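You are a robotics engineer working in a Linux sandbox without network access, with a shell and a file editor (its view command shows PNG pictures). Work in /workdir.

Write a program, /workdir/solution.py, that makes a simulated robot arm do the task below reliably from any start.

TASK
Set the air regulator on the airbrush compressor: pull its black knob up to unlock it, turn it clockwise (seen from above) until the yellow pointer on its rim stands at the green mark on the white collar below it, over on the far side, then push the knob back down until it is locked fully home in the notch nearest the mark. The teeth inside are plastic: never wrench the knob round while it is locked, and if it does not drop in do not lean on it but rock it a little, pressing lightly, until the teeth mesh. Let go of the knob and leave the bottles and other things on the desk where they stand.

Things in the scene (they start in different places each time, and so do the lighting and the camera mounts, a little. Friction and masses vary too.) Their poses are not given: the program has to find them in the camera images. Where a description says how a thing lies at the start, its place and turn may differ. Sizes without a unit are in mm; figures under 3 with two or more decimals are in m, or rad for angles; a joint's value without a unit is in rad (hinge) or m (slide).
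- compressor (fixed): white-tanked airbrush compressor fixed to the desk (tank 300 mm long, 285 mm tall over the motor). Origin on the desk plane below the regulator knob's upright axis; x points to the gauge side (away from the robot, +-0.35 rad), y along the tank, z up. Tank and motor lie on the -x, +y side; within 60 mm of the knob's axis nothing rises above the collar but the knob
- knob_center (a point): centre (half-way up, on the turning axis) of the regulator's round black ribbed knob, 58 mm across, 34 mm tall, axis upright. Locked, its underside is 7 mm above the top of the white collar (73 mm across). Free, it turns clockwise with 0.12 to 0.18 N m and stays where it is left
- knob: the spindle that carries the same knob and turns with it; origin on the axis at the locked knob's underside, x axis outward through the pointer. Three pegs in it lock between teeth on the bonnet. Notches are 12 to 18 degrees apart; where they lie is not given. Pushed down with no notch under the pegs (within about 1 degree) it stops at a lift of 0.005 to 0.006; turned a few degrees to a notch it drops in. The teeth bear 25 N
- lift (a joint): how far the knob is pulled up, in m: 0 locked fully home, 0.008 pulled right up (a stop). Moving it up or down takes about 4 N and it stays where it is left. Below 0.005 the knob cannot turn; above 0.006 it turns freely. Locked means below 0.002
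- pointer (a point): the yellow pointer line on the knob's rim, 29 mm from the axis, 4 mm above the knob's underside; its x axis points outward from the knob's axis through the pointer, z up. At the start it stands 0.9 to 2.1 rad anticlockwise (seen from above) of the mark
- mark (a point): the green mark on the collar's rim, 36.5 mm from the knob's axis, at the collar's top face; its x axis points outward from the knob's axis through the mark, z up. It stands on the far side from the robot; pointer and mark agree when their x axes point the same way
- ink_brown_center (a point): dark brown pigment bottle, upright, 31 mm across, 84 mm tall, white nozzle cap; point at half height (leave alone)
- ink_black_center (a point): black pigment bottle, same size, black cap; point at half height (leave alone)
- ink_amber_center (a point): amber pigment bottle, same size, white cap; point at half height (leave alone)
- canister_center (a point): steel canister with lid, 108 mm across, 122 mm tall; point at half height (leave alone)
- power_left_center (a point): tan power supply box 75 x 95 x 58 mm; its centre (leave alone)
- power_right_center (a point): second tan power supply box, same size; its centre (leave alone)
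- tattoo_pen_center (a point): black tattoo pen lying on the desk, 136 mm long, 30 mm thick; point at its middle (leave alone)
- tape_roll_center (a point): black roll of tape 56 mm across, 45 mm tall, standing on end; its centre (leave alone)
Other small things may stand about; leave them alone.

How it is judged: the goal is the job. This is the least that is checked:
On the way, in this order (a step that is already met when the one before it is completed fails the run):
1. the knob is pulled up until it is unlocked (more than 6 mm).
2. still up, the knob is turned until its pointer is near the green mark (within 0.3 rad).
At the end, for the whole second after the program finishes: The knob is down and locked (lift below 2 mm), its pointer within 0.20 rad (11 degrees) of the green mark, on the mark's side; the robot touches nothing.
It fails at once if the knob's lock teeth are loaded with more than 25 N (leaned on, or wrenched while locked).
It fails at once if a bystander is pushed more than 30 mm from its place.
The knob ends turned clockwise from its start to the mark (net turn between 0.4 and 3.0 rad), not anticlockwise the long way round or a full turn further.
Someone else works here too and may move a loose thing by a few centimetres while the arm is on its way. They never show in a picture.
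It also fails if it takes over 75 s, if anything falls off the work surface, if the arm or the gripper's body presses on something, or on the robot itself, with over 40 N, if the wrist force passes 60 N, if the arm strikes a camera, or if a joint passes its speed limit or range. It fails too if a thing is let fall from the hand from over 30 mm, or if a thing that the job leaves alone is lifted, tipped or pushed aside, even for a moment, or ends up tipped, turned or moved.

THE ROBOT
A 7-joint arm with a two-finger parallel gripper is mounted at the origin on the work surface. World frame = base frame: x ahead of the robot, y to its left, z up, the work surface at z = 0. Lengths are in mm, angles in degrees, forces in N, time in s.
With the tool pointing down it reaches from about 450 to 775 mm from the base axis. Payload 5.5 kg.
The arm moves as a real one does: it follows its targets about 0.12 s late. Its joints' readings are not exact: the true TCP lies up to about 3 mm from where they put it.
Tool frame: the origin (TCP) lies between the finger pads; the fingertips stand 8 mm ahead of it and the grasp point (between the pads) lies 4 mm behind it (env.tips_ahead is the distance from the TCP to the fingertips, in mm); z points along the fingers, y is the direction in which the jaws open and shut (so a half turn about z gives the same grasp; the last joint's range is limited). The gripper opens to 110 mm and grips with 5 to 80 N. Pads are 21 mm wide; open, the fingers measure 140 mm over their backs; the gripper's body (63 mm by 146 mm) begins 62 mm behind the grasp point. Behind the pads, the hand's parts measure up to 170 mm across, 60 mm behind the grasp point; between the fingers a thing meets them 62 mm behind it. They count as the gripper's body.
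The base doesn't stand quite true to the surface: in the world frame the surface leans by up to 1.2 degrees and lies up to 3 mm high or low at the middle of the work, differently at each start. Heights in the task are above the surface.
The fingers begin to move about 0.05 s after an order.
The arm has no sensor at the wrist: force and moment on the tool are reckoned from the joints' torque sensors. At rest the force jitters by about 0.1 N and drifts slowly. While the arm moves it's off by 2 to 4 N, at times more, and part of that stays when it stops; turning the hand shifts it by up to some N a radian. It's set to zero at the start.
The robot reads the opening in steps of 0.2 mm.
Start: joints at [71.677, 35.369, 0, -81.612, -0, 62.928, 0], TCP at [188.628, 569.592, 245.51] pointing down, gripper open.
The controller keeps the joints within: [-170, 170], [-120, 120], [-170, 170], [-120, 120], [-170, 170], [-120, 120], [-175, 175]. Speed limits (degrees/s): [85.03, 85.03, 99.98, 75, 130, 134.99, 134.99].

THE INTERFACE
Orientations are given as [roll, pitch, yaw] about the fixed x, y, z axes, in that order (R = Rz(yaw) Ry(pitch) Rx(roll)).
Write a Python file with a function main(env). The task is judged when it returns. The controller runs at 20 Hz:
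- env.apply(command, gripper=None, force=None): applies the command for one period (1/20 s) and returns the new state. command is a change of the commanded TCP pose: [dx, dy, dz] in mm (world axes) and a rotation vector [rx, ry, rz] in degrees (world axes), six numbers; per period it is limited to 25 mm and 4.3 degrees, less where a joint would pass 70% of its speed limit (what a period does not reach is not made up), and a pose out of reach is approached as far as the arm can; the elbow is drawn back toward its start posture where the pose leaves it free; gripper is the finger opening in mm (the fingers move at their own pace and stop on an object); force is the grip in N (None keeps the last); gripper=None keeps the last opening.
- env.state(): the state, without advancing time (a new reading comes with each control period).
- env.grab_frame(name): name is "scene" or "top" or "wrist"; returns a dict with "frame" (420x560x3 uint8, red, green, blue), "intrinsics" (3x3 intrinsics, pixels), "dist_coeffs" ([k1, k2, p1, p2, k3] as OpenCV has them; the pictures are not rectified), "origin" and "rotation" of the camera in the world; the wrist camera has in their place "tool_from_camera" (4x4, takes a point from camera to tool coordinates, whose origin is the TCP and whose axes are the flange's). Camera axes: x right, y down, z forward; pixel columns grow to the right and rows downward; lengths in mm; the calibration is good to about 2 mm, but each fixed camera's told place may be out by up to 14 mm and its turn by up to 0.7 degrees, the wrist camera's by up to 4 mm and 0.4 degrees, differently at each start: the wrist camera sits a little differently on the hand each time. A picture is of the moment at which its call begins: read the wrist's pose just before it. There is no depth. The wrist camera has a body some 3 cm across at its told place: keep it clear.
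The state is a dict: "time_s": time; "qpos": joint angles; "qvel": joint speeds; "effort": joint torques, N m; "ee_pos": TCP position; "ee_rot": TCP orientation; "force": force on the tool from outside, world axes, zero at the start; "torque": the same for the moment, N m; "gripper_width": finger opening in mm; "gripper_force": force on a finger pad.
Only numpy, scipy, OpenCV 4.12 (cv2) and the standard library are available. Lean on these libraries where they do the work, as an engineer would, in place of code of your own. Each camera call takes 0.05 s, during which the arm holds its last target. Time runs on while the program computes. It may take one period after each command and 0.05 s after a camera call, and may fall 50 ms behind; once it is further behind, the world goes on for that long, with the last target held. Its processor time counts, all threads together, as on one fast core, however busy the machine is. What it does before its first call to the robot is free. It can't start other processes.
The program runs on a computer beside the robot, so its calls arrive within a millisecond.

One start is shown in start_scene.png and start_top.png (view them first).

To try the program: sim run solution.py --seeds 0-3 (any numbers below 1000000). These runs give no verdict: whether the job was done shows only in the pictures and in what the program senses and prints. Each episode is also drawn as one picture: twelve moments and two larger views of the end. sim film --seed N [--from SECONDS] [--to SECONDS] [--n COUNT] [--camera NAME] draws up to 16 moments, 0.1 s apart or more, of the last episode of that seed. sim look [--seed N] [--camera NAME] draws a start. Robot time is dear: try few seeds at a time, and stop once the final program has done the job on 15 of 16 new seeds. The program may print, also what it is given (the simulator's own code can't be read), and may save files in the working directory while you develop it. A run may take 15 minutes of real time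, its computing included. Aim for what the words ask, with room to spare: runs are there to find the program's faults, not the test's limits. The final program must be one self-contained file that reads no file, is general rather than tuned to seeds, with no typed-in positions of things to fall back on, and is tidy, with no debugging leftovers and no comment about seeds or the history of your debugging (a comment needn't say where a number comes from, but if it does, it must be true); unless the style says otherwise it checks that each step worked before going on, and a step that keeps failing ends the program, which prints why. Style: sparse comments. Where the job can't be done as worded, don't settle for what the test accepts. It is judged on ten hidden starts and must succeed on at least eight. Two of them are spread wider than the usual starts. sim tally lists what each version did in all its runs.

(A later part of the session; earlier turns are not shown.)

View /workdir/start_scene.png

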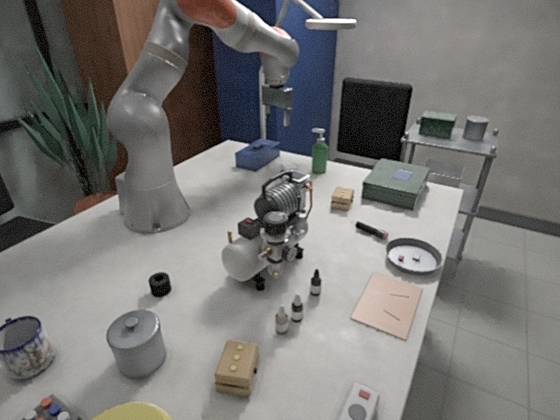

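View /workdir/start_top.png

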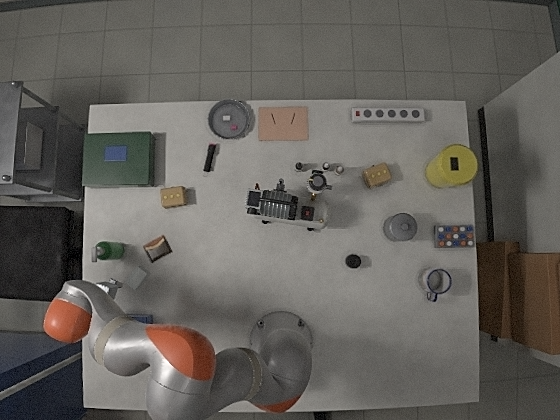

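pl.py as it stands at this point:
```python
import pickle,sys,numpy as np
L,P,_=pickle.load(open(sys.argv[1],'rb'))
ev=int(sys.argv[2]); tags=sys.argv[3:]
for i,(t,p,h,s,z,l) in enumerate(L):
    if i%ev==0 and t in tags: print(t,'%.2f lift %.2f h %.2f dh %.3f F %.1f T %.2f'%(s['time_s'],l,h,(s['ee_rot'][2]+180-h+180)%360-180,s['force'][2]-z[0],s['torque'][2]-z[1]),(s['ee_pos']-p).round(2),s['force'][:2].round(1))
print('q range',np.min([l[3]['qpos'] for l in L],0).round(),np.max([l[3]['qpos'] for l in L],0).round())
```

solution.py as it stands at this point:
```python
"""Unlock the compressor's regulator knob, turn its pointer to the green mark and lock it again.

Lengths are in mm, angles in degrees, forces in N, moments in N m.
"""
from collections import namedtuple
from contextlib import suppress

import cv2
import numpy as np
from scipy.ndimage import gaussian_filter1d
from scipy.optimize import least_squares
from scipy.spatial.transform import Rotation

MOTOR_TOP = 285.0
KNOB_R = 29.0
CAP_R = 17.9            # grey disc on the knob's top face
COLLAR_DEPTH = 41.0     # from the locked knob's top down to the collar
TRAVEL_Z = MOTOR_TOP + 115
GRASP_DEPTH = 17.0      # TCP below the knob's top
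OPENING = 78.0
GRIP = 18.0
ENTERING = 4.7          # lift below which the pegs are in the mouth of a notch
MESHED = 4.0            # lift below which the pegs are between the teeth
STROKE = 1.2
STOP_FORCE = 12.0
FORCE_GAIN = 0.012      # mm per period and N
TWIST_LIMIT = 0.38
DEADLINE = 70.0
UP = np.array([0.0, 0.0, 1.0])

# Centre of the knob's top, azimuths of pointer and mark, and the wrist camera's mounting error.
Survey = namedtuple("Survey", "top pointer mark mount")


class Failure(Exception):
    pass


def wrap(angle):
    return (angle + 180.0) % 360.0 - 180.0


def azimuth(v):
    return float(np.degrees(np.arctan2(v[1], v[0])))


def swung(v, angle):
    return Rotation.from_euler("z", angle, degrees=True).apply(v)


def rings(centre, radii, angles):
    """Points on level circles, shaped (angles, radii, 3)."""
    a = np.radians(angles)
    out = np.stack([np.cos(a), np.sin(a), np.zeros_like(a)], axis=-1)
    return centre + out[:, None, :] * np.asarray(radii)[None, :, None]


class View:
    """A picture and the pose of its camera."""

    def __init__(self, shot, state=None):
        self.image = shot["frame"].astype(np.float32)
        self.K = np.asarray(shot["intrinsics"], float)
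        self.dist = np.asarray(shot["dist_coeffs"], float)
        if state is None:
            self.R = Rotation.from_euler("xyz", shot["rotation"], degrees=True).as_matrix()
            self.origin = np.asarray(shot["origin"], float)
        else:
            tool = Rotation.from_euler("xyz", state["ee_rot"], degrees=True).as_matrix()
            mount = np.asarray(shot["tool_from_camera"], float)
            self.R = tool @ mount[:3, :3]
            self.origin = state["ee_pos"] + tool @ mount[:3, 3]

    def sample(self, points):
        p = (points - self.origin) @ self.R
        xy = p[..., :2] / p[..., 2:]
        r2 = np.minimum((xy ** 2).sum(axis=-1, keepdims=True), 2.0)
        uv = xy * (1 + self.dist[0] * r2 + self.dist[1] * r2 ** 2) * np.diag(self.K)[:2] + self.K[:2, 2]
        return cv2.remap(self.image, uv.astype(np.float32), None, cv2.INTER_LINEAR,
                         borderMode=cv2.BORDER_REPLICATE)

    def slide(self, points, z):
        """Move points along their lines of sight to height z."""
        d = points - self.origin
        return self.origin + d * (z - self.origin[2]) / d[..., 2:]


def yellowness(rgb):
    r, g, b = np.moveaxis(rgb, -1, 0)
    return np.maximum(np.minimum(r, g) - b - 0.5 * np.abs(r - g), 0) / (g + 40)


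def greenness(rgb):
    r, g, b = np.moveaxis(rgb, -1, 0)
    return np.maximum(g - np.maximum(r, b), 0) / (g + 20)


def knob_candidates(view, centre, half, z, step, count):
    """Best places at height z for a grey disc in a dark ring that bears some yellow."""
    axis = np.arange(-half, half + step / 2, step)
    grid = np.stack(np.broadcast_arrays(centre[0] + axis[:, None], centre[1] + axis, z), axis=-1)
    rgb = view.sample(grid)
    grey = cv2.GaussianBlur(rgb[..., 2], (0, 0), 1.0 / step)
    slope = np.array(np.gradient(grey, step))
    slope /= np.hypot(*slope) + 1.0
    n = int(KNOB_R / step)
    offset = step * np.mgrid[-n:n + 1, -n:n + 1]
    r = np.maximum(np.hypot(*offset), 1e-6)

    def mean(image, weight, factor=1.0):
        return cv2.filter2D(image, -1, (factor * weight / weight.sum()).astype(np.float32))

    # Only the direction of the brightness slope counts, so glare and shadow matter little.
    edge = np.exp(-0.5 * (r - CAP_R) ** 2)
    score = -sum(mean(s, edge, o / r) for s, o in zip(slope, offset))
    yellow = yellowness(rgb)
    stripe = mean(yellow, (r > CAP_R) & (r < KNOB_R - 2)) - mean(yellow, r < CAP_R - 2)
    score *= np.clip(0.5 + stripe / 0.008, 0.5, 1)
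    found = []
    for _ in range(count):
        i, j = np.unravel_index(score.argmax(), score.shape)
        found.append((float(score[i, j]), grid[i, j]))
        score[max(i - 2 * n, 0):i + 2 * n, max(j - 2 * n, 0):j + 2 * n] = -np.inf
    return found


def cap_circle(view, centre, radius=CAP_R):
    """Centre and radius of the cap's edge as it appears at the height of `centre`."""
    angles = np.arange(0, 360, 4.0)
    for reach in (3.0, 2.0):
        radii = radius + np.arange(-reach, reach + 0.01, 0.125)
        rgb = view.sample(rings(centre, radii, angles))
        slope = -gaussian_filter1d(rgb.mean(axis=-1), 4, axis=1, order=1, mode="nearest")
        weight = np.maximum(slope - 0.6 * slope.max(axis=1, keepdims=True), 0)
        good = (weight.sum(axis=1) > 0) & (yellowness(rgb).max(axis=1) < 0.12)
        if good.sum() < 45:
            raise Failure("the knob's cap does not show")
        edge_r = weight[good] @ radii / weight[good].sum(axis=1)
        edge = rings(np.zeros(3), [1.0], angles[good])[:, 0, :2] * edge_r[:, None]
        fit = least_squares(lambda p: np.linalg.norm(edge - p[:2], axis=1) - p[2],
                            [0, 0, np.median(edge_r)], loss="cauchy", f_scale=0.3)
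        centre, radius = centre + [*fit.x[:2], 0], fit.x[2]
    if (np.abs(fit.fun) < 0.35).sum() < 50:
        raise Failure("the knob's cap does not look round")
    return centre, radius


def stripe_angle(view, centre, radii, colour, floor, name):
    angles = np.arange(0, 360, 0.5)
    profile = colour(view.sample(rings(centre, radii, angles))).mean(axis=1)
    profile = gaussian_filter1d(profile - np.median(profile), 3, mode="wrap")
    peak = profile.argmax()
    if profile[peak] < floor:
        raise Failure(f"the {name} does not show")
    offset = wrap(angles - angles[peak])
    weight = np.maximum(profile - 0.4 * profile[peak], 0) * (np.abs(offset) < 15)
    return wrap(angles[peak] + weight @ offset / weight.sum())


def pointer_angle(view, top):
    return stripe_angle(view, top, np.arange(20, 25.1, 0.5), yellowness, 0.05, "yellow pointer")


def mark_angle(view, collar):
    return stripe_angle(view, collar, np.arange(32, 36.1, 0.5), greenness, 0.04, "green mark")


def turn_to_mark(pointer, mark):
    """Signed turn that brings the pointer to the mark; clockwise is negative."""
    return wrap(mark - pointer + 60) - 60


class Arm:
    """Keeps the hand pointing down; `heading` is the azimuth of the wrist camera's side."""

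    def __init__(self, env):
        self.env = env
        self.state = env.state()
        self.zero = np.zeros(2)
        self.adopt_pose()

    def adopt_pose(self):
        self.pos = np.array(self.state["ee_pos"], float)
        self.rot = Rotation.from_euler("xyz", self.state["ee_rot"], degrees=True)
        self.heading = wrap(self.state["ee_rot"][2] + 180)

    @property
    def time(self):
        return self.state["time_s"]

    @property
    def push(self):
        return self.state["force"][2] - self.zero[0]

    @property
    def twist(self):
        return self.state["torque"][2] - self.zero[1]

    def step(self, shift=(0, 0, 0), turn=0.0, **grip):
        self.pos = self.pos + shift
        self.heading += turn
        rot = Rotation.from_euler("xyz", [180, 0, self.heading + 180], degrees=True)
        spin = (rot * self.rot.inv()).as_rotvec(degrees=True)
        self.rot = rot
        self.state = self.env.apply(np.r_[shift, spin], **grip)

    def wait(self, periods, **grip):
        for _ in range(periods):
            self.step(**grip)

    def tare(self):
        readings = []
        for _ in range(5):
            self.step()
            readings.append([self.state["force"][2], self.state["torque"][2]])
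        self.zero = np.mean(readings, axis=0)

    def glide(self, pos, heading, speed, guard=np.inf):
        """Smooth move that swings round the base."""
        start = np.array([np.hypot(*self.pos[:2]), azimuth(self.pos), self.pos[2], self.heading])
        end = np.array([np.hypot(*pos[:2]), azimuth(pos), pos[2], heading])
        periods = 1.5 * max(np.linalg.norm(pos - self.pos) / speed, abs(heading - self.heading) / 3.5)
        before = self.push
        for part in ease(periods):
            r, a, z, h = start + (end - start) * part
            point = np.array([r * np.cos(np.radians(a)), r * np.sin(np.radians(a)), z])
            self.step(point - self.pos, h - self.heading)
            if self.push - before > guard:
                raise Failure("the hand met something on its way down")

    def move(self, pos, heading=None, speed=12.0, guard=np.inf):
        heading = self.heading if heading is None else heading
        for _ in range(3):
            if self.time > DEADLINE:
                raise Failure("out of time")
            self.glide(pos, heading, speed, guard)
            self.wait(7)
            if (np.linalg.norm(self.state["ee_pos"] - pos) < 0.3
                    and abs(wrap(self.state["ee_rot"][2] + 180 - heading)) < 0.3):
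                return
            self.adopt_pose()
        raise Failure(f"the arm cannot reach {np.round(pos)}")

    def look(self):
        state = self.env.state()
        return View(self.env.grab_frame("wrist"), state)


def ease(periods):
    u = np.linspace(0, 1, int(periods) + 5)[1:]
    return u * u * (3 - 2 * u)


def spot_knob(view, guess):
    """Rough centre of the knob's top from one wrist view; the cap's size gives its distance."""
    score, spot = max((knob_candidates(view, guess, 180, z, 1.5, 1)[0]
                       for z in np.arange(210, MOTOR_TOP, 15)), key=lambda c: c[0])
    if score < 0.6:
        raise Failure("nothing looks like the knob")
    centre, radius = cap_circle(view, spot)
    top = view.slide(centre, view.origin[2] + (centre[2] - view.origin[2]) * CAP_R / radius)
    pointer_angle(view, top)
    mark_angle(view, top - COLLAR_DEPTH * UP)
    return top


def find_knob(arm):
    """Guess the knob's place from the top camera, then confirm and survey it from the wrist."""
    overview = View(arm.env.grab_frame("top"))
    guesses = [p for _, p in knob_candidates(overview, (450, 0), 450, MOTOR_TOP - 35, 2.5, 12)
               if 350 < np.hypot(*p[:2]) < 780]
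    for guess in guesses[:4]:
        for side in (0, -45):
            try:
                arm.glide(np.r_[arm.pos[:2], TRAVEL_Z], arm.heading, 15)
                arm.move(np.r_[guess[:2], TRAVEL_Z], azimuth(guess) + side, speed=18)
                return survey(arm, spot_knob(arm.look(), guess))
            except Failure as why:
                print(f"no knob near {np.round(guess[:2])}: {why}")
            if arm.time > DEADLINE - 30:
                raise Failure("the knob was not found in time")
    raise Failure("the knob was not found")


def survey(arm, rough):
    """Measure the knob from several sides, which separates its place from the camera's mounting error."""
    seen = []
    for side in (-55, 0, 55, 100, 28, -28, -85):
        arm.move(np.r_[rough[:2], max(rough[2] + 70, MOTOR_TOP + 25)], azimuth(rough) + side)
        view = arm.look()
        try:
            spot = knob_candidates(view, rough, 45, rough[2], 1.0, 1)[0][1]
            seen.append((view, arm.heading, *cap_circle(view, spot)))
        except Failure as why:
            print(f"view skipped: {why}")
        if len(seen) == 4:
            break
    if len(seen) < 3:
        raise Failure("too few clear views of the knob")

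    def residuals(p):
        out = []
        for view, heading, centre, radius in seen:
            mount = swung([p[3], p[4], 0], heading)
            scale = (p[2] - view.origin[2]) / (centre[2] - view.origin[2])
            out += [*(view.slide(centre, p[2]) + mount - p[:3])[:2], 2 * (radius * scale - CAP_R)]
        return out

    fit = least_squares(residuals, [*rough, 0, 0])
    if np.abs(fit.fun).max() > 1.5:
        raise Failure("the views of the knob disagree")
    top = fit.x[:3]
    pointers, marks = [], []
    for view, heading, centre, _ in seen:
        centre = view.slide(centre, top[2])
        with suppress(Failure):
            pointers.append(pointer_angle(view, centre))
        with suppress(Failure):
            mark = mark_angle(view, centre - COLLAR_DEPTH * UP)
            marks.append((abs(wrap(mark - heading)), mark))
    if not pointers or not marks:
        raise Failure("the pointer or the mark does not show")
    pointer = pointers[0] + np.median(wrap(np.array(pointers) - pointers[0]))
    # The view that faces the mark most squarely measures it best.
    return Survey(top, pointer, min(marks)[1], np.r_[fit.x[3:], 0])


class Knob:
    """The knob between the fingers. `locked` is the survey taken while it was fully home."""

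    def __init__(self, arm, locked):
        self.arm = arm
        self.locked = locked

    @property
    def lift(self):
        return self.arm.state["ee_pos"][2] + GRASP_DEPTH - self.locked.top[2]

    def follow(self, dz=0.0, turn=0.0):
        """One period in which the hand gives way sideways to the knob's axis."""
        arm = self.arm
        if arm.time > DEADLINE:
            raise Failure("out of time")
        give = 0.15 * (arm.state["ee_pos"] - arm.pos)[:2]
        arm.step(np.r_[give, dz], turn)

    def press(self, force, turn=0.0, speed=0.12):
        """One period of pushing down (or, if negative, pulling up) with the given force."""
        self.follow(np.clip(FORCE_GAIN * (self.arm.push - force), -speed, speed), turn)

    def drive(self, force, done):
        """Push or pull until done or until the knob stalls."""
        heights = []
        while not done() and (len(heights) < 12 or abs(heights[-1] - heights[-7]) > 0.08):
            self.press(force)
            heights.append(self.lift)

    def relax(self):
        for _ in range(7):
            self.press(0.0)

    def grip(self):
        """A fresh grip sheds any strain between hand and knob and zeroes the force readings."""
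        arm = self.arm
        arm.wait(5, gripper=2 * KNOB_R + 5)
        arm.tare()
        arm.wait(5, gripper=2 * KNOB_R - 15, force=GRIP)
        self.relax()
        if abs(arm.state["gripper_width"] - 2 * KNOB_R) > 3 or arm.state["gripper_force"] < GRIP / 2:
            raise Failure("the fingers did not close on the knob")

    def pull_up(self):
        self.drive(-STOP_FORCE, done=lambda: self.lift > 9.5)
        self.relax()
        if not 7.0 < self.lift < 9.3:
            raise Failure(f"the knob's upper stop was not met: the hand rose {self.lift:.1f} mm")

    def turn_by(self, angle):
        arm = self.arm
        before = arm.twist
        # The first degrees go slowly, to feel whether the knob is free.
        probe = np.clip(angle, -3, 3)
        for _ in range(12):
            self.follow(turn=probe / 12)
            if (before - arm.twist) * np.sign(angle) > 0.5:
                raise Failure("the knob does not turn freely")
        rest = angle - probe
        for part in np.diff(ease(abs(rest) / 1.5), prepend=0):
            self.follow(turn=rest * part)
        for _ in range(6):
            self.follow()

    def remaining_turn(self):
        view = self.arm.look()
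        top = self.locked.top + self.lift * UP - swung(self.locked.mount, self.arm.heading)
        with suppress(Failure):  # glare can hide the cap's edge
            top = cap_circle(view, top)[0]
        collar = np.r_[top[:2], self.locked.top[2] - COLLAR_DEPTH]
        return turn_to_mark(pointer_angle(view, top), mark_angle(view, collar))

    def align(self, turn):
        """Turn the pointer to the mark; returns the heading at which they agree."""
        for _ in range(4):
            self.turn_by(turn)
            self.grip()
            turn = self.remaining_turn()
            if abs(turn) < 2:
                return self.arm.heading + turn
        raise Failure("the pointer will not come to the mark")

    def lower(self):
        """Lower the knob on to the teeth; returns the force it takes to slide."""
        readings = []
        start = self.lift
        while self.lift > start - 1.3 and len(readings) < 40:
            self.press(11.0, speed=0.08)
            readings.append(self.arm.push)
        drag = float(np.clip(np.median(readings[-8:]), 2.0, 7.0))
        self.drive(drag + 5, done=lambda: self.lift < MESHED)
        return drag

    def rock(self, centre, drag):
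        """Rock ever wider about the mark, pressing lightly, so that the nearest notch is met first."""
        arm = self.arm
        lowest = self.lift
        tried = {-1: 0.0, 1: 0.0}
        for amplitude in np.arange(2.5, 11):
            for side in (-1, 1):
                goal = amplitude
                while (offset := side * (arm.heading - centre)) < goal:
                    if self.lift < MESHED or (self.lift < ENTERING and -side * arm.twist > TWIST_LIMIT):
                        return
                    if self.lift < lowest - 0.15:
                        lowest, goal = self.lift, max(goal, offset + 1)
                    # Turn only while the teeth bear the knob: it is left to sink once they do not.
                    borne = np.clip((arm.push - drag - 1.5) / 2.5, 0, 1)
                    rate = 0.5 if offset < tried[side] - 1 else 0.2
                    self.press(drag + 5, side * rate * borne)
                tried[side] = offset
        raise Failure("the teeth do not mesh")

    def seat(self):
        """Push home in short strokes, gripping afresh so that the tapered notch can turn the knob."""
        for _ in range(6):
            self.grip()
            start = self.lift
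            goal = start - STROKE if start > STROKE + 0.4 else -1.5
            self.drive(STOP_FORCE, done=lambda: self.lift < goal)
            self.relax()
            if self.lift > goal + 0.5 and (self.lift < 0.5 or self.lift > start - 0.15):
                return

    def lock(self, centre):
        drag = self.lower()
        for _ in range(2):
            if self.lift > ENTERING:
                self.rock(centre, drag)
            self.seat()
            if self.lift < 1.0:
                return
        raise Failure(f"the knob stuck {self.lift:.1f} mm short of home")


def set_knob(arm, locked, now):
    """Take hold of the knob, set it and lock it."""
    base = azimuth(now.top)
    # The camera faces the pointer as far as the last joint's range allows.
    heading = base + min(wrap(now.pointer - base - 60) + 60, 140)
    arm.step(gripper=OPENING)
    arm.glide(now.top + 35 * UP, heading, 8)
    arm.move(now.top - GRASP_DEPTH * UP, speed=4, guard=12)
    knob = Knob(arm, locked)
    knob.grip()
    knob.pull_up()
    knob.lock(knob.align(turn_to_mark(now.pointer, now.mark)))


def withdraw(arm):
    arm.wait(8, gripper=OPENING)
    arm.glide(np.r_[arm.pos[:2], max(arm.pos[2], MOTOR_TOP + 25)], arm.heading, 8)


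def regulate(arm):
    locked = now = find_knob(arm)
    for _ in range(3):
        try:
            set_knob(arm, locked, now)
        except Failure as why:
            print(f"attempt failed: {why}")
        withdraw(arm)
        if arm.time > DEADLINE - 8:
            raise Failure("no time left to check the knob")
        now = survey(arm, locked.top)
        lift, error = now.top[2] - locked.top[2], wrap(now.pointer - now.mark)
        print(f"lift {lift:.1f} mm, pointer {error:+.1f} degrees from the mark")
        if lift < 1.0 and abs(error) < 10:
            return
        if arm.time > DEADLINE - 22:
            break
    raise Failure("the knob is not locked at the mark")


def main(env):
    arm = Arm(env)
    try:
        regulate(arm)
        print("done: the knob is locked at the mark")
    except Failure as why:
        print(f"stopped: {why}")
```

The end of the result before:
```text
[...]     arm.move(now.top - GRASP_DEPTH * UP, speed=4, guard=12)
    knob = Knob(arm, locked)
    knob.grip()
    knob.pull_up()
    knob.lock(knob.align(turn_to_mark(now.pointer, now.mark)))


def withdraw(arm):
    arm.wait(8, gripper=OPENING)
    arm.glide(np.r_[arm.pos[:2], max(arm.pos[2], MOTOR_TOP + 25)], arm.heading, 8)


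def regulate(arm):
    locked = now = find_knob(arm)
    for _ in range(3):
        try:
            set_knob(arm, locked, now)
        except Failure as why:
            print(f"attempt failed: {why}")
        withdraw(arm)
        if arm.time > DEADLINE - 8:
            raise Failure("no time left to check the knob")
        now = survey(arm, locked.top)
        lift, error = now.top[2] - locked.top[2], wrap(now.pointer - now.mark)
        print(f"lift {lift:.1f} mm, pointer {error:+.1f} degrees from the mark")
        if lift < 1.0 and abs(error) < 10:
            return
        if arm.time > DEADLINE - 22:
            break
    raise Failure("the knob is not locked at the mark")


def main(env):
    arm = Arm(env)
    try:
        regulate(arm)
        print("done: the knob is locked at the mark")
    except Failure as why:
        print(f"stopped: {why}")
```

```bash
cd /workdir; python3 - <<'E'
s=open('solution.py').read()
a='''        for _ in range(2):
            if self.lift > ENTERING:
'''
assert a in s
s=s.replace(a,'''        for clear_of_notch in (ENTERING, MESHED):
            if self.lift > clear_of_notch:
''')
s=s.replace('''            if self.lift > goal + 0.5 and (self.lift < 0.5 or self.lift > start - 0.15):''','''            stalled = self.lift > goal + 0.5
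            if stalled and (self.lift < 0.5 or self.lift > start - 0.15):''')
open('solution.py','w').write(s)
E
cat solution.py dbg_tail.py > dbg.py; sim run dbg.py --seeds 19,16,17 2>&1 | grep -v drawn
```

```text
seed 19: ran (51.18 s, 0.08 s of it while the program computed)
  peaks (forces smoothed over 0.04 s; joint_speed as a share of its limit): {'wrist_N': 13.55, 'joint_speed': 0.43}
  printed:
      survey [509.26  84.9  242.96] 67.7 -14.3 10.8833
      pull_up 14.6-20.3 lift 7.99 h 67.7 F -12.5..-0.0 T -0.03..0.14 None
      turn_by 20.3-24.0 lift 7.90 h -14.3 F -2.6..1.1 T 0.04..0.31 None
      remaining_turn 25.1-25.1 lift 7.88 h -14.3 F 0.0..0.0 T 0.00..0.00 0.13
      lower 25.1-27.7 lift 5.30 h -14.3 F 0.1..7.2 T -0.01..0.07 2.62
      rock 27.7-34.9 lift 3.97 h -9.2 F 4.0..8.6 T -0.31..0.42 None
      seat 34.9-42.1 lift 0.19 h -9.2 F -1.3..13.1 T -0.01..0.14 None
      survey [509.25  84.96 242.95] -8.4 -14.3 49.8333
    lift -0.0 mm, pointer +5.9 degrees from the mark
    done: the knob is locked at the mark
      log 35327
seed 16: ran (45.18 s, 0.08 s of it while the program computed)
  peaks (forces smoothed over 0.04 s; joint_speed as a share of its limit): {'wrist_N': 13.19, 'joint_speed': 0.43}
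  printed:
      survey [578.26  -1.9  248.89] 79.2 17.3 11.3833
      pull_up 14.7-20.4 lift 8.02 h 79.2 F -12.4..-0.6 T -0.04..0.20 None
      turn_by 20.4-23.5 lift 7.97 h 17.3 F -2.5..1.1 T 0.09..0.91 None
      remaining_turn 24.6-24.6 lift 7.94 h 17.3 F 0.0..0.0 T 0.00..0.00 -0.81
      lower 24.6-27.8 lift 4.00 h 17.3 F 0.1..4.4 T -0.02..0.11 2.75
      seat 27.8-35.4 lift -0.15 h 17.3 F -0.7..12.3 T -0.06..0.17 None
      survey [578.23  -1.85 248.78] 18.5 17.5 43.8333
    lift -0.1 mm, pointer +0.9 degrees from the mark
    done: the knob is locked at the mark
      log 34387
seed 17: ran (45.37 s, 0.07 s of it while the program computed)
  peaks (forces smoothed over 0.04 s; joint_speed as a share of its limit): {'wrist_N': 13.51, 'joint_speed': 0.45}
  printed:
      survey [ 446.16 -144.22  243.74] 79.9 2.3 11.5667
      pull_up 14.8-19.8 lift 7.98 h 79.9 F -13.3..0.9 T -0.39..0.01 None
      turn_by 19.8-23.4 lift 7.91 h 2.3 F -0.5..2.2 T -0.61..0.03 None
      remaining_turn 24.5-24.5 lift 7.89 h 2.3 F 0.0..0.0 T 0.00..0.00 0.13
      lower 24.5-28.1 lift 4.00 h 2.3 F 0.5..6.8 T -0.10..0.04 3.34
      seat 28.1-35.5 lift 0.13 h 2.3 F -1.2..13.1 T -0.09..0.15 None
      survey [ 446.18 -144.23  244.04] 3.0 2.3 44.0167
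    lift 0.3 mm, pointer +0.8 degrees from the mark
    done: the knob is locked at the mark
      log 36024
3 run
```

```bash
cd /workdir; sim run solution.py --seeds 100-107 2>&1 | grep -v "drawn\|printed:"
```

```text
seed 100: ran (45.71 s, 0.06 s of it while the program computed)
  peaks (forces smoothed over 0.04 s; joint_speed as a share of its limit): {'wrist_N': 11.99, 'joint_speed': 0.44}
    lift 0.0 mm, pointer -0.7 degrees from the mark
    done: the knob is locked at the mark
seed 101: ran (49.52 s, 0.07 s of it while the program computed)
  peaks (forces smoothed over 0.04 s; joint_speed as a share of its limit): {'wrist_N': 13.37, 'joint_speed': 0.43}
    lift 0.2 mm, pointer +4.3 degrees from the mark
    done: the knob is locked at the mark
seed 102: ran (48.37 s, 0.07 s of it while the program computed)
  peaks (forces smoothed over 0.04 s; joint_speed as a share of its limit): {'wrist_N': 13.83, 'joint_speed': 0.44}
    lift 0.1 mm, pointer +4.7 degrees from the mark
    done: the knob is locked at the mark
seed 103: ran (44.72 s, 0.07 s of it while the program computed)
  peaks (forces smoothed over 0.04 s; joint_speed as a share of its limit): {'wrist_N': 12.97, 'joint_speed': 0.45}
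    lift 0.1 mm, pointer +0.3 degrees from the mark
    done: the knob is locked at the mark
seed 104: ran (43.18 s, 0.07 s of it while the program computed)
  peaks (forces smoothed over 0.04 s; joint_speed as a share of its limit): {'wrist_N': 12.81, 'joint_speed': 0.43}
    lift -0.1 mm, pointer +0.5 degrees from the mark
    done: the knob is locked at the mark
seed 105: ran (51.67 s, 0.07 s of it while the program computed)
  peaks (forces smoothed over 0.04 s; joint_speed as a share of its limit): {'wrist_N': 13.21, 'joint_speed': 0.42}
    lift -0.0 mm, pointer -5.4 degrees from the mark
    done: the knob is locked at the mark
seed 106: ran (45.67 s, 0.07 s of it while the program computed)
  peaks (forces smoothed over 0.04 s; joint_speed as a share of its limit): {'wrist_N': 12.89, 'joint_speed': 0.43}
    lift 0.1 mm, pointer -0.3 degrees from the mark
    done: the knob is locked at the mark
seed 107: ran (66.13 s, 0.07 s of it while the program computed)
  peaks (forces smoothed over 0.04 s; joint_speed as a share of its limit): {'wrist_N': 12.79, 'joint_speed': 0.44}
    attempt failed: the knob stuck 1.7 mm short of home
    stopped: no time left to check the knob
8 run
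```

```bash
cd /workdir; sim run dbg.py --seeds 107 2>&1 | tee o.txt; k=$(awk '/ log /{print $2}' o.txt); python3 pl.py d/L$k.pkl 5 lower rock seat
```

```text
seed 107: ran (54.28 s, 0.07 s of it while the program computed)
  peaks (forces smoothed over 0.04 s; joint_speed as a share of its limit): {'wrist_N': 13.46, 'joint_speed': 0.46}
  printed:
      survey [532.3  -37.91 243.17] 94.6 42.8 11.375
      pull_up 14.6-20.4 lift 7.97 h 94.6 F -12.4..-0.0 T -0.23..0.21 None
      turn_by 20.4-23.1 lift 7.90 h 42.8 F -2.0..1.8 T -0.00..0.94 None
      remaining_turn 24.2-24.2 lift 7.87 h 42.8 F 0.0..0.0 T 0.00..0.00 -0.4
      lower 24.2-26.9 lift 5.04 h 42.8 F -0.0..6.7 T -0.24..0.07 2.05
      rock 26.9-36.6 lift 3.99 h 48.3 F 3.7..8.9 T -0.61..0.60 None
      seat 36.6-43.7 lift -0.08 h 48.3 F -1.7..13.1 T -0.11..0.33 None
      survey [532.31 -37.91 243.01] 48.7 42.9 52.925
    lift -0.2 mm, pointer +5.8 degrees from the mark
    done: the knob is locked at the mark
      log 34476
seed 107 drawn, picture: /workdir/pics/film_40_107.png
1 run
lower 24.27 lift 7.87 h 42.75 dh 0.002 F -0.0 T -0.01 [-0.01  0.02  0.07] [1.1 1.4]
lower 24.52 lift 7.63 h 42.75 dh 0.001 F 2.0 T -0.01 [0.   0.02 0.23] [0.4 0.9]
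lower 24.77 lift 7.23 h 42.75 dh 0.001 F 2.1 T -0.06 [-0.01  0.01  0.23] [0.6 1.3]
lower 25.02 lift 6.83 h 42.75 dh 0.001 F 2.0 T -0.02 [-0.    0.    0.23] [0.5 1.3]
lower 25.27 lift 6.43 h 42.75 dh -0.000 F 2.4 T 0.07 [ 0.   -0.01  0.21] [0.2 1.1]
lower 25.52 lift 6.13 h 42.75 dh -0.000 F 2.2 T -0.14 [-0.01 -0.    0.18] [0.8 1.3]
lower 25.77 lift 5.84 h 42.75 dh 0.000 F 2.2 T -0.20 [-0.    0.    0.18] [0.9 1. ]
lower 26.02 lift 5.56 h 42.75 dh 0.000 F 2.2 T -0.14 [-0.    0.    0.18] [0.7 0.8]
lower 26.27 lift 5.31 h 42.75 dh 0.000 F 3.6 T -0.20 [ 0.01 -0.    0.2 ] [0.8 0.5]
lower 26.52 lift 5.15 h 42.75 dh 0.001 F 5.3 T -0.21 [0.01 0.01 0.2 ] [0.2 0.9]
lower 26.77 lift 5.06 h 42.75 dh -0.000 F 6.2 T -0.19 [ 0.   -0.    0.19] [-0.2  0.9]
rock 27.02 lift 5.03 h 42.35 dh 0.321 F 6.8 T -0.11 [0.   0.   0.18] [-0.3  1.2]
rock 27.27 lift 5.02 h 41.35 dh 0.434 F 7.1 T 0.12 [0.   0.01 0.18] [-0.8  0.6]
rock 27.52 lift 5.02 h 40.35 dh 0.435 F 6.6 T -0.00 [0.01 0.01 0.19] [-0.4  0.5]
rock 27.77 lift 5.00 h 40.75 dh -0.678 F 6.2 T 0.12 [0.01 0.   0.2 ] [-1.  1.]
rock 28.02 lift 4.97 h 42.35 dh -0.498 F 6.3 T -0.17 [0.   0.   0.21] [-1.2  1.1]
rock 28.27 lift 4.93 h 43.35 dh -0.435 F 7.0 T -0.38 [0.   0.   0.21] [-0.7  0.5]
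rock 28.52 lift 4.94 h 44.35 dh -0.434 F 7.6 T -0.40 [-0.01 -0.    0.18] [-0.6  0.6]
rock 28.77 lift 4.95 h 43.95 dh 0.679 F 7.7 T -0.01 [-0.02  0.01  0.16] [-1.7 -0.1]
rock 29.02 lift 4.97 h 41.45 dh 1.070 F 6.8 T 0.16 [-0.01  0.02  0.14] [-0.7  0.9]
rock 29.27 lift 4.96 h 39.86 dh 0.501 F 6.8 T 0.42 [0.   0.   0.17] [-1.6  0.4]
rock 29.52 lift 4.96 h 38.86 dh 0.436 F 7.6 T 0.54 [ 0.01 -0.    0.15] [-2.1 -0.3]
rock 29.77 lift 4.96 h 40.66 dh -1.000 F 7.4 T 0.04 [-0.01 -0.03  0.14] [-1.9 -0.2]
rock 30.02 lift 4.97 h 43.16 dh -1.072 F 6.6 T -0.01 [-0.01 -0.01  0.14] [-1.4  0.9]
rock 30.27 lift 4.96 h 44.76 dh -0.505 F 7.0 T -0.61 [ 0.   -0.    0.16] [0.7 0.4]
rock 30.52 lift 4.96 h 45.76 dh -0.434 F 7.0 T -0.33 [0.   0.   0.16] [-0.2  0.5]
rock 30.77 lift 4.95 h 43.96 dh 1.001 F 8.1 T 0.21 [0.01 0.03 0.16] [-1.   0.1]
rock 31.02 lift 4.97 h 41.46 dh 1.074 F 6.6 T 0.56 [-0.    0.02  0.14] [-1.9  0.2]
rock 31.27 lift 4.96 h 39.26 dh 0.786 F 7.5 T 0.22 [ 0.   -0.    0.14] [-0.7  1.2]
rock 31.52 lift 4.96 h 38.26 dh 0.442 F 7.1 T 0.40 [0.   0.   0.14] [-1.3  0.8]
rock 31.77 lift 4.96 h 38.66 dh -0.680 F 6.4 T 0.33 [ 0.   -0.03  0.14] [-1.4 -0.1]
rock 32.02 lift 4.96 h 41.16 dh -1.069 F 8.2 T 0.05 [ 0.01 -0.02  0.14] [-1.6  1.1]
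rock 32.27 lift 4.97 h 43.66 dh -1.074 F 7.7 T 0.09 [-0.01 -0.01  0.13] [-1.6 -0.1]
rock 32.52 lift 4.98 h 45.56 dh -0.595 F 6.5 T -0.18 [-0.02  0.    0.09] [-0.6  0.4]
rock 32.77 lift 4.98 h 46.56 dh -0.435 F 6.5 T -0.23 [-0.    0.    0.13] [-0.   1.2]
rock 33.02 lift 4.90 h 46.19 dh 0.351 F 4.5 T 0.13 [0.02 0.02 0.15] [-0.1  1.4]
rock 33.27 lift 4.86 h 44.25 dh 1.002 F 7.8 T 0.41 [0.02 0.01 0.19] [-1.3  0.5]
rock 33.52 lift 4.87 h 41.75 dh 1.075 F 7.1 T 0.41 [0.01 0.01 0.16] [-1.4  0.5]
rock 33.77 lift 4.87 h 39.25 dh 1.076 F 6.8 T 0.36 [-0.01  0.    0.14] [-1.1  1.5]
rock 34.02 lift 4.87 h 37.65 dh 0.506 F 7.2 T 0.42 [ 0.01 -0.01  0.16] [-1.5  0.7]
rock 34.27 lift 4.83 h 36.65 dh 0.433 F 5.5 T 0.34 [-0.01 -0.01  0.12] [-0.9  0.4]
rock 34.52 lift 4.76 h 38.27 dh -0.584 F 6.2 T 0.03 [ 0.02 -0.03  0.17] [-0.7  0.7]
rock 34.77 lift 4.76 h 40.77 dh -1.065 F 8.5 T -0.22 [ 0.01 -0.01  0.15] [-0.7  1.6]
rock 35.02 lift 4.77 h 43.27 dh -1.075 F 7.8 T -0.34 [-0.03 -0.    0.1 ] [-0.6  0.9]
rock 35.27 lift 4.77 h 45.42 dh -0.848 F 5.9 T -0.32 [-0.01  0.    0.15] [-0.1  1.2]
rock 35.52 lift 4.74 h 46.98 dh -0.495 F 5.0 T -0.16 [0.01 0.01 0.17] [-0.3  0.4]
rock 35.77 lift 4.59 h 47.44 dh -0.176 F 4.5 T 0.05 [-0.   -0.    0.16] [-0.8  0.1]
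rock 36.02 lift 4.42 h 47.80 dh -0.160 F 4.1 T -0.00 [-0.   -0.    0.15] [-0.2  0.5]
rock 36.27 lift 4.25 h 48.03 dh -0.094 F 4.0 T -0.16 [-0.    0.01  0.15] [0.3 0.5]
rock 36.52 lift 4.07 h 48.20 dh -0.064 F 3.8 T -0.16 [-0.   -0.    0.16] [0.2 0.2]
seat 36.77 lift 3.86 h 48.25 dh -0.009 F 0.8 T -0.22 [0.01 0.   0.02] [ 1.9 -0.1]
seat 37.02 lift 3.84 h 48.25 dh -0.000 F 0.5 T -0.20 [0. 0. 0.] [1.8 0.1]
seat 37.27 lift 3.84 h 48.25 dh 0.000 F 0.2 T 0.02 [-0.02  0.01  0.  ] [1.3 0.1]
seat 37.52 lift 3.84 h 48.25 dh 0.001 F 0.1 T 0.01 [-0.01  0.02 -0.  ] [1.2 0.2]
seat 37.77 lift 3.84 h 48.25 dh 0.001 F 0.2 T 0.01 [-0.    0.01  0.12] [1.7 0.1]
seat 38.02 lift 3.48 h 48.25 dh -0.000 F 3.5 T 0.02 [0.01 0.   0.31] [0.7 0.1]
seat 38.27 lift 2.96 h 48.25 dh 0.001 F 3.0 T -0.00 [0.   0.01 0.31] [0.7 0.7]
seat 38.52 lift 2.44 h 48.25 dh 0.002 F 3.4 T 0.24 [0.   0.   0.18] [0.1 1.1]
seat 38.77 lift 2.41 h 48.25 dh 0.001 F 0.8 T 0.24 [-0.04 -0.01 -0.02] [-0.1  0.8]
seat 39.02 lift 2.44 h 48.25 dh 0.000 F -0.5 T 0.13 [ 0. -0.  0.] [1.6 0.9]
seat 39.27 lift 2.45 h 48.25 dh 0.001 F -0.6 T 0.11 [0.01 0.01 0.01] [1.4 0.9]
seat 39.52 lift 2.44 h 48.25 dh 0.001 F 0.1 T -0.01 [-0.01  0.01  0.  ] [1.3 0.9]
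seat 39.77 lift 2.45 h 48.25 dh 0.000 F 0.1 T 0.00 [-0.  0.  0.] [1.2 1. ]
seat 40.02 lift 2.42 h 48.25 dh 0.000 F 1.8 T -0.02 [0.03 0.   0.22] [1.2 0.8]
seat 40.27 lift 2.00 h 48.25 dh 0.000 F 3.8 T 0.04 [0.02 0.   0.32] [0.6 0.8]
seat 40.52 lift 1.52 h 48.25 dh 0.001 F 4.6 T -0.08 [ 0.01 -0.    0.3 ] [0.7 0.6]
seat 40.77 lift 1.14 h 48.25 dh 0.000 F 5.3 T -0.06 [ 0.01 -0.    0.05] [0.5 0.2]
seat 41.02 lift 1.20 h 48.25 dh -0.000 F 0.0 T -0.09 [-0.03 -0.01 -0.07] [1.8 0.1]
seat 41.27 lift 1.27 h 48.25 dh 0.000 F 1.6 T -0.15 [-0. -0.  0.] [ 1.9 -0.1]
seat 41.52 lift 1.27 h 48.25 dh -0.001 F 1.5 T -0.17 [-0.  0.  0.] [1.9 0. ]
seat 41.77 lift 1.28 h 48.25 dh 0.001 F 0.2 T -0.01 [-0.01  0.02  0.01] [1.6 0.1]
seat 42.02 lift 1.28 h 48.25 dh 0.002 F -0.1 T -0.01 [-0.01  0.01  0.  ] [2.  0.1]
seat 42.27 lift 1.21 h 48.25 dh 0.000 F 3.0 T 0.02 [0.04 0.   0.3 ] [1.3 0.1]
seat 42.52 lift 0.74 h 48.25 dh 0.001 F 4.2 T -0.11 [0.02 0.01 0.33] [1.3 0. ]
seat 42.77 lift 0.26 h 48.25 dh 0.001 F 4.3 T -0.11 [ 0.01 -0.    0.32] [ 1.1 -0.1]
seat 43.02 lift -0.19 h 48.25 dh 0.000 F 7.4 T -0.06 [ 0.01 -0.01  0.35] [ 0.3 -0.2]
seat 43.27 lift -0.27 h 48.25 dh 0.000 F 13.1 T -0.07 [ 0.03 -0.01  0.35] [-1.7  0.1]
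seat 43.52 lift -0.21 h 48.25 dh 0.002 F 8.1 T -0.09 [-0.02  0.    0.02] [-0.8  0. ]
q range [-13.  20. -19. -95.  -5.  56. -98.] [ 72.  35.  12. -69.   7.  82.  51.]
```

```bash
cd /workdir; python3 - <<'E'
s=open('dbg_tail.py').read()
s=s[:s.index('_m=main')]+'''_m=main
TOP=[]
_vi=View.__init__
def vi(self,shot,state=None):
    if state is None: TOP.append(shot)
    _vi(self,shot,state)
View.__init__=vi
def main(env):
    try:_m(env)
    finally:
        top=TOP[0];k=int(top['origin'][0]*100);print('  log',k);pickle.dump((LOG,PICS,top),open('d/L%d.pkl'%k,'wb'))
'''
open('dbg_tail.py','w').write(s)
E
cat solution.py dbg_tail.py > dbg.py; sim run dbg.py --seeds 107 2>&1 | tee o.txt; k=$(awk '/ log /{print $2}' o.txt); python3 pl.py d/L$k.pkl 6 rock seat | cut -c1-60
```

```text
seed 107: ran (66.13 s, 0.07 s of it while the program computed)
  peaks (forces smoothed over 0.04 s; joint_speed as a share of its limit): {'wrist_N': 12.79, 'joint_speed': 0.44}
  printed:
      survey [532.31 -37.91 243.12] 94.7 42.9 11.325
      pull_up 14.5-20.2 lift 7.96 h 94.7 F -12.7..0.2 T -0.28..0.18 None
      turn_by 20.2-22.9 lift 7.89 h 42.9 F -2.1..1.6 T 0.02..0.92 None
      remaining_turn 24.0-24.0 lift 7.85 h 42.9 F 0.0..0.0 T 0.00..0.00 -0.52
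      lower 24.0-26.7 lift 4.98 h 42.9 F -0.0..6.6 T -0.22..0.08 2.0
      rock 26.7-35.0 lift 4.65 h 43.0 F 4.5..8.8 T -0.46..0.67 None
      seat 35.0-49.2 lift 3.08 h 43.0 F -0.8..11.9 T -0.20..0.16 None
      seat 49.2-63.5 lift 1.68 h 43.0 F -0.3..13.0 T -0.18..0.12 None
    attempt failed: the knob stuck 1.7 mm short of home
    stopped: no time left to check the knob
      log 34476
seed 107 drawn, picture: /workdir/pics/film_41_107.png
1 run
rock 26.88 lift 4.96 h 42.33 dh 0.383 F 7.2 T 0.15 [ 0.   -0
rock 27.18 lift 4.96 h 41.13 dh 0.436 F 7.0 T 0.29 [0.   0. 
rock 27.48 lift 4.96 h 39.93 dh 0.436 F 6.4 T 0.20 [-0.01  0
rock 27.77 lift 4.94 h 41.93 dh -0.749 F 5.9 T -0.07 [0.  0.
rock 28.07 lift 4.89 h 43.08 dh -0.426 F 5.8 T -0.23 [0.   0
rock 28.38 lift 4.86 h 44.26 dh -0.432 F 7.6 T -0.33 [0.   0
rock 28.68 lift 4.86 h 44.06 dh 0.681 F 7.1 T -0.06 [-0.01  
rock 28.98 lift 4.88 h 41.06 dh 1.075 F 6.9 T 0.29 [-0.01  0
rock 29.27 lift 4.88 h 39.56 dh 0.451 F 6.7 T 0.45 [0.   0.0
rock 29.57 lift 4.87 h 39.76 dh -0.677 F 7.2 T 0.53 [-0.   -
rock 29.88 lift 4.89 h 42.76 dh -1.070 F 7.4 T 0.00 [-0.01 -
rock 30.18 lift 4.89 h 44.85 dh -0.497 F 6.8 T -0.34 [-0.   
rock 30.48 lift 4.87 h 46.05 dh -0.432 F 7.1 T -0.35 [ 0.01 
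rock 30.77 lift 4.88 h 43.05 dh 1.064 F 8.2 T 0.29 [0.01 0.0
rock 31.07 lift 4.89 h 40.05 dh 1.076 F 6.6 T 0.48 [-0.01  0
rock 31.38 lift 4.88 h 38.55 dh 0.450 F 6.8 T 0.26 [0.01 0. 
rock 31.68 lift 4.88 h 38.75 dh -0.678 F 6.7 T 0.39 [-0.   -
rock 31.98 lift 4.88 h 41.73 dh -1.065 F 8.2 T 0.11 [ 0.01 -
rock 32.27 lift 4.89 h 44.73 dh -1.073 F 7.7 T 0.15 [-0.02 -
rock 32.58 lift 4.90 h 46.23 dh -0.446 F 6.5 T -0.03 [-0.02 
rock 32.88 lift 4.85 h 46.28 dh 0.457 F 4.5 T 0.09 [0.   0.0
rock 33.17 lift 4.81 h 44.08 dh 1.014 F 7.1 T 0.63 [0.02 0.0
rock 33.48 lift 4.82 h 41.08 dh 1.077 F 6.9 T 0.53 [0.01 0.0
rock 33.77 lift 4.82 h 38.38 dh 0.787 F 6.6 T 0.45 [-0.01  0
rock 34.08 lift 4.80 h 37.18 dh 0.437 F 7.3 T 0.55 [ 0.   -0
rock 34.38 lift 4.67 h 37.67 dh -0.438 F 4.8 T 0.21 [ 0.01 -
rock 34.67 lift 4.62 h 39.96 dh -1.023 F 8.6 T -0.05 [ 0.02 
rock 34.98 lift 4.65 h 42.96 dh -1.075 F 8.0 T -0.41 [-0.03 
seat 35.27 lift 4.51 h 42.96 dh -0.012 F 0.6 T -0.06 [-0.02 
seat 35.58 lift 4.51 h 42.96 dh 0.001 F 0.4 T 0.01 [-0.02  0
seat 35.88 lift 4.52 h 42.96 dh 0.003 F 0.1 T 0.03 [-0.01  0
seat 36.17 lift 4.49 h 42.96 dh 0.002 F 1.8 T 0.04 [0.02 0. 
seat 36.48 lift 4.22 h 42.96 dh 0.002 F 9.3 T -0.03 [0.03 0.
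seat 36.77 lift 4.07 h 42.96 dh 0.002 F 10.9 T -0.10 [0.03 0
seat 37.08 lift 4.01 h 42.96 dh 0.002 F 11.3 T -0.06 [0.01 0
seat 37.38 lift 4.24 h 42.96 dh 0.002 F 2.6 T -0.05 [-0.03  
seat 37.67 lift 4.26 h 42.96 dh -0.000 F -0.5 T -0.04 [-0.01
seat 37.98 lift 4.26 h 42.96 dh 0.001 F 0.2 T -0.04 [-0.02  
seat 38.27 lift 4.26 h 42.96 dh 0.002 F -0.2 T -0.02 [-0.02 
seat 38.58 lift 4.23 h 42.96 dh 0.001 F 1.8 T 0.05 [0.02 0.0
seat 38.88 lift 3.96 h 42.96 dh 0.002 F 8.9 T 0.01 [0.03 0.0
seat 39.17 lift 3.79 h 42.96 dh 0.002 F 10.7 T -0.11 [0.03 0
seat 39.48 lift 3.71 h 42.96 dh 0.002 F 11.3 T -0.04 [0.02 0
seat 39.77 lift 3.89 h 42.96 dh 0.000 F 3.0 T -0.04 [-0.04  
seat 40.08 lift 3.94 h 42.96 dh 0.001 F -0.8 T -0.02 [-0.01 
seat 40.38 lift 3.95 h 42.96 dh 0.000 F 0.1 T -0.00 [-0.01 -
seat 40.67 lift 3.94 h 42.96 dh 0.001 F 0.5 T -0.01 [-0.02  
seat 40.98 lift 3.95 h 42.96 dh 0.001 F 0.3 T -0.01 [-0.01  
seat 41.27 lift 3.70 h 42.96 dh 0.002 F 9.3 T -0.00 [ 0.03 -
seat 41.58 lift 3.54 h 42.96 dh 0.001 F 11.0 T -0.08 [0.03 0
seat 41.88 lift 3.48 h 42.96 dh 0.001 F 11.5 T -0.08 [0.01 0
seat 42.17 lift 3.71 h 42.96 dh 0.001 F 2.6 T -0.02 [-0.04  
seat 42.48 lift 3.75 h 42.96 dh 0.001 F -0.1 T -0.02 [-0.01 
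seat 42.77 lift 3.74 h 42.96 dh 0.000 F 0.3 T -0.05 [-0.03  
seat 43.08 lift 3.74 h 42.96 dh 0.002 F 0.2 T -0.04 [-0.02  
seat 43.38 lift 3.72 h 42.96 dh 0.002 F 1.9 T -0.03 [0.02 0.
seat 43.67 lift 3.45 h 42.96 dh 0.001 F 9.7 T -0.03 [0.03 0.
seat 43.98 lift 3.32 h 42.96 dh 0.001 F 11.1 T -0.08 [ 0.02 
seat 44.27 lift 3.34 h 42.96 dh 0.001 F 7.1 T -0.06 [-0.02  
seat 44.58 lift 3.56 h 42.96 dh 0.001 F 0.6 T -0.11 [-0.   -
seat 44.88 lift 3.56 h 42.96 dh 0.001 F 0.7 T -0.14 [-0.02  
seat 45.17 lift 3.56 h 42.96 dh 0.002 F 0.3 T -0.03 [-0.03  
seat 45.48 lift 3.56 h 42.96 dh 0.001 F -0.3 T -0.02 [-0.02 
seat 45.77 lift 3.46 h 42.96 dh 0.002 F 6.6 T -0.10 [0.03 0.
seat 46.08 lift 3.19 h 42.96 dh 0.002 F 10.2 T 0.04 [0.03 0.
seat 46.38 lift 3.08 h 42.96 dh 0.001 F 11.1 T 0.01 [ 0.02 -
seat 46.67 lift 3.15 h 42.96 dh 0.001 F 4.7 T 0.11 [-0.03  0
seat 46.98 lift 3.32 h 42.96 dh 0.001 F -0.1 T 0.10 [-0.01 -
seat 47.27 lift 3.33 h 42.96 dh 0.001 F 0.2 T 0.10 [-0.01  0
seat 47.58 lift 3.32 h 42.96 dh 0.002 F 0.4 T -0.02 [-0.03  
seat 47.88 lift 3.33 h 42.96 dh 0.001 F 0.0 T -0.03 [-0.01  
seat 48.17 lift 3.18 h 42.96 dh 0.001 F 7.7 T -0.07 [0.03 0.
seat 48.48 lift 2.95 h 42.96 dh 0.001 F 10.5 T -0.11 [0.03 0
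seat 48.77 lift 2.86 h 42.96 dh 0.001 F 11.4 T -0.08 [0.02 0
seat 49.08 lift 2.98 h 42.96 dh 0.001 F 3.9 T -0.02 [-0.04  
seat 49.38 lift 3.12 h 42.96 dh 0.001 F 0.1 T 0.06 [-0.01 -0
seat 49.67 lift 3.12 h 42.96 dh 0.001 F 0.1 T 0.08 [-0.01  0
seat 49.98 lift 3.13 h 42.96 dh 0.002 F 0.2 T -0.02 [-0.02  
seat 50.27 lift 3.12 h 42.96 dh 0.001 F -0.1 T -0.00 [-0.01 
seat 50.58 lift 2.91 h 42.96 dh 0.002 F 8.4 T 0.11 [0.04 0.0
seat 50.88 lift 2.71 h 42.96 dh 0.001 F 10.7 T 0.20 [0.02 0.
seat 51.17 lift 2.63 h 42.96 dh 0.001 F 11.5 T 0.15 [ 0.01 -
seat 51.48 lift 2.82 h 42.96 dh 0.000 F 2.9 T 0.18 [-0.03  0
seat 51.77 lift 2.89 h 42.96 dh 0.001 F -0.3 T 0.21 [-0.01 -
seat 52.08 lift 2.90 h 42.96 dh 0.000 F -0.1 T 0.02 [-0.01 -
seat 52.38 lift 2.90 h 42.96 dh 0.002 F 0.2 T 0.02 [-0.02  0
seat 52.67 lift 2.90 h 42.96 dh 0.002 F 0.2 T 0.03 [-0.01  0
seat 52.98 lift 2.64 h 42.96 dh 0.001 F 8.9 T -0.03 [0.04 0.
seat 53.27 lift 2.47 h 42.96 dh 0.001 F 10.7 T -0.05 [0.03 0
seat 53.58 lift 2.39 h 42.96 dh 0.001 F 11.6 T -0.05 [0.02 0
seat 53.88 lift 2.52 h 42.96 dh 0.000 F 3.3 T -0.05 [-0.04 -
seat 54.17 lift 2.64 h 42.96 dh 0.002 F -0.3 T -0.06 [-0.   
seat 54.48 lift 2.64 h 42.96 dh 0.001 F -0.4 T -0.08 [-0.01 
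seat 54.77 lift 2.64 h 42.96 dh 0.001 F 0.2 T -0.02 [-0.03  
seat 55.08 lift 2.64 h 42.96 dh 0.001 F 0.0 T 0.01 [-0.02  0
seat 55.38 lift 2.43 h 42.96 dh 0.001 F 8.3 T 0.04 [0.04 0. 
seat 55.67 lift 2.23 h 42.96 dh 0.001 F 10.5 T 0.03 [ 0.03 -
seat 55.98 lift 2.14 h 42.96 dh 0.001 F 11.5 T -0.01 [ 0.02 
seat 56.27 lift 2.20 h 42.96 dh 0.001 F 4.6 T -0.00 [-0.03  
seat 56.58 lift 2.37 h 42.96 dh 0.001 F -0.7 T 0.04 [-0.01 -
seat 56.88 lift 2.37 h 42.96 dh 0.000 F -0.6 T 0.02 [-0.01 -
seat 57.17 lift 2.37 h 42.96 dh 0.002 F 0.0 T -0.00 [-0.02  
seat 57.48 lift 2.37 h 42.96 dh 0.002 F 0.0 T -0.02 [-0.02  
seat 57.77 lift 2.22 h 42.96 dh 0.001 F 7.7 T -0.04 [ 0.04 -
seat 58.08 lift 1.99 h 42.96 dh 0.002 F 10.6 T 0.07 [0.03 0.
seat 58.38 lift 1.90 h 42.96 dh 0.000 F 11.5 T 0.10 [ 0.02 -
seat 58.67 lift 2.02 h 42.96 dh 0.002 F 3.5 T 0.07 [-0.04  0
seat 58.98 lift 2.16 h 42.96 dh 0.001 F 0.1 T -0.04 [-0.01 -
seat 59.27 lift 2.16 h 42.96 dh 0.001 F 0.0 T -0.03 [-0.01  
seat 59.58 lift 2.15 h 42.96 dh 0.002 F 0.3 T -0.00 [-0.03  
seat 59.88 lift 2.17 h 42.96 dh 0.002 F -0.1 T -0.00 [-0.01 
seat 60.17 lift 1.97 h 42.96 dh 0.001 F 8.4 T 0.03 [0.04 0. 
seat 60.48 lift 1.76 h 42.96 dh 0.002 F 10.6 T 0.05 [0.03 0.
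seat 60.77 lift 1.67 h 42.96 dh 0.001 F 11.6 T 0.04 [ 0.02 -
seat 61.08 lift 1.80 h 42.96 dh 0.001 F 3.6 T 0.06 [-0.04 -0
seat 61.38 lift 1.93 h 42.96 dh 0.001 F -0.2 T 0.01 [-0.01 -
seat 61.67 lift 1.93 h 42.96 dh 0.002 F -0.2 T 0.01 [-0.01  
seat 61.98 lift 1.93 h 42.96 dh 0.001 F -0.0 T -0.01 [-0.02 
seat 62.27 lift 1.92 h 42.96 dh 0.001 F -0.1 T -0.01 [-0.01 
seat 62.58 lift 1.70 h 42.96 dh 0.002 F 8.1 T -0.08 [0.03 0.
seat 62.88 lift 1.51 h 42.96 dh 0.001 F 10.9 T -0.01 [0.03 0
seat 63.17 lift 1.44 h 42.96 dh 0.001 F 11.4 T 0.00 [ 0.02 -
seat 63.48 lift 1.68 h 42.96 dh 0.001 F 2.7 T 0.05 [-0.03  0
q range [-13.  20. -19. -95.  -5.  56. -99.] [ 72.  35.  11.
```

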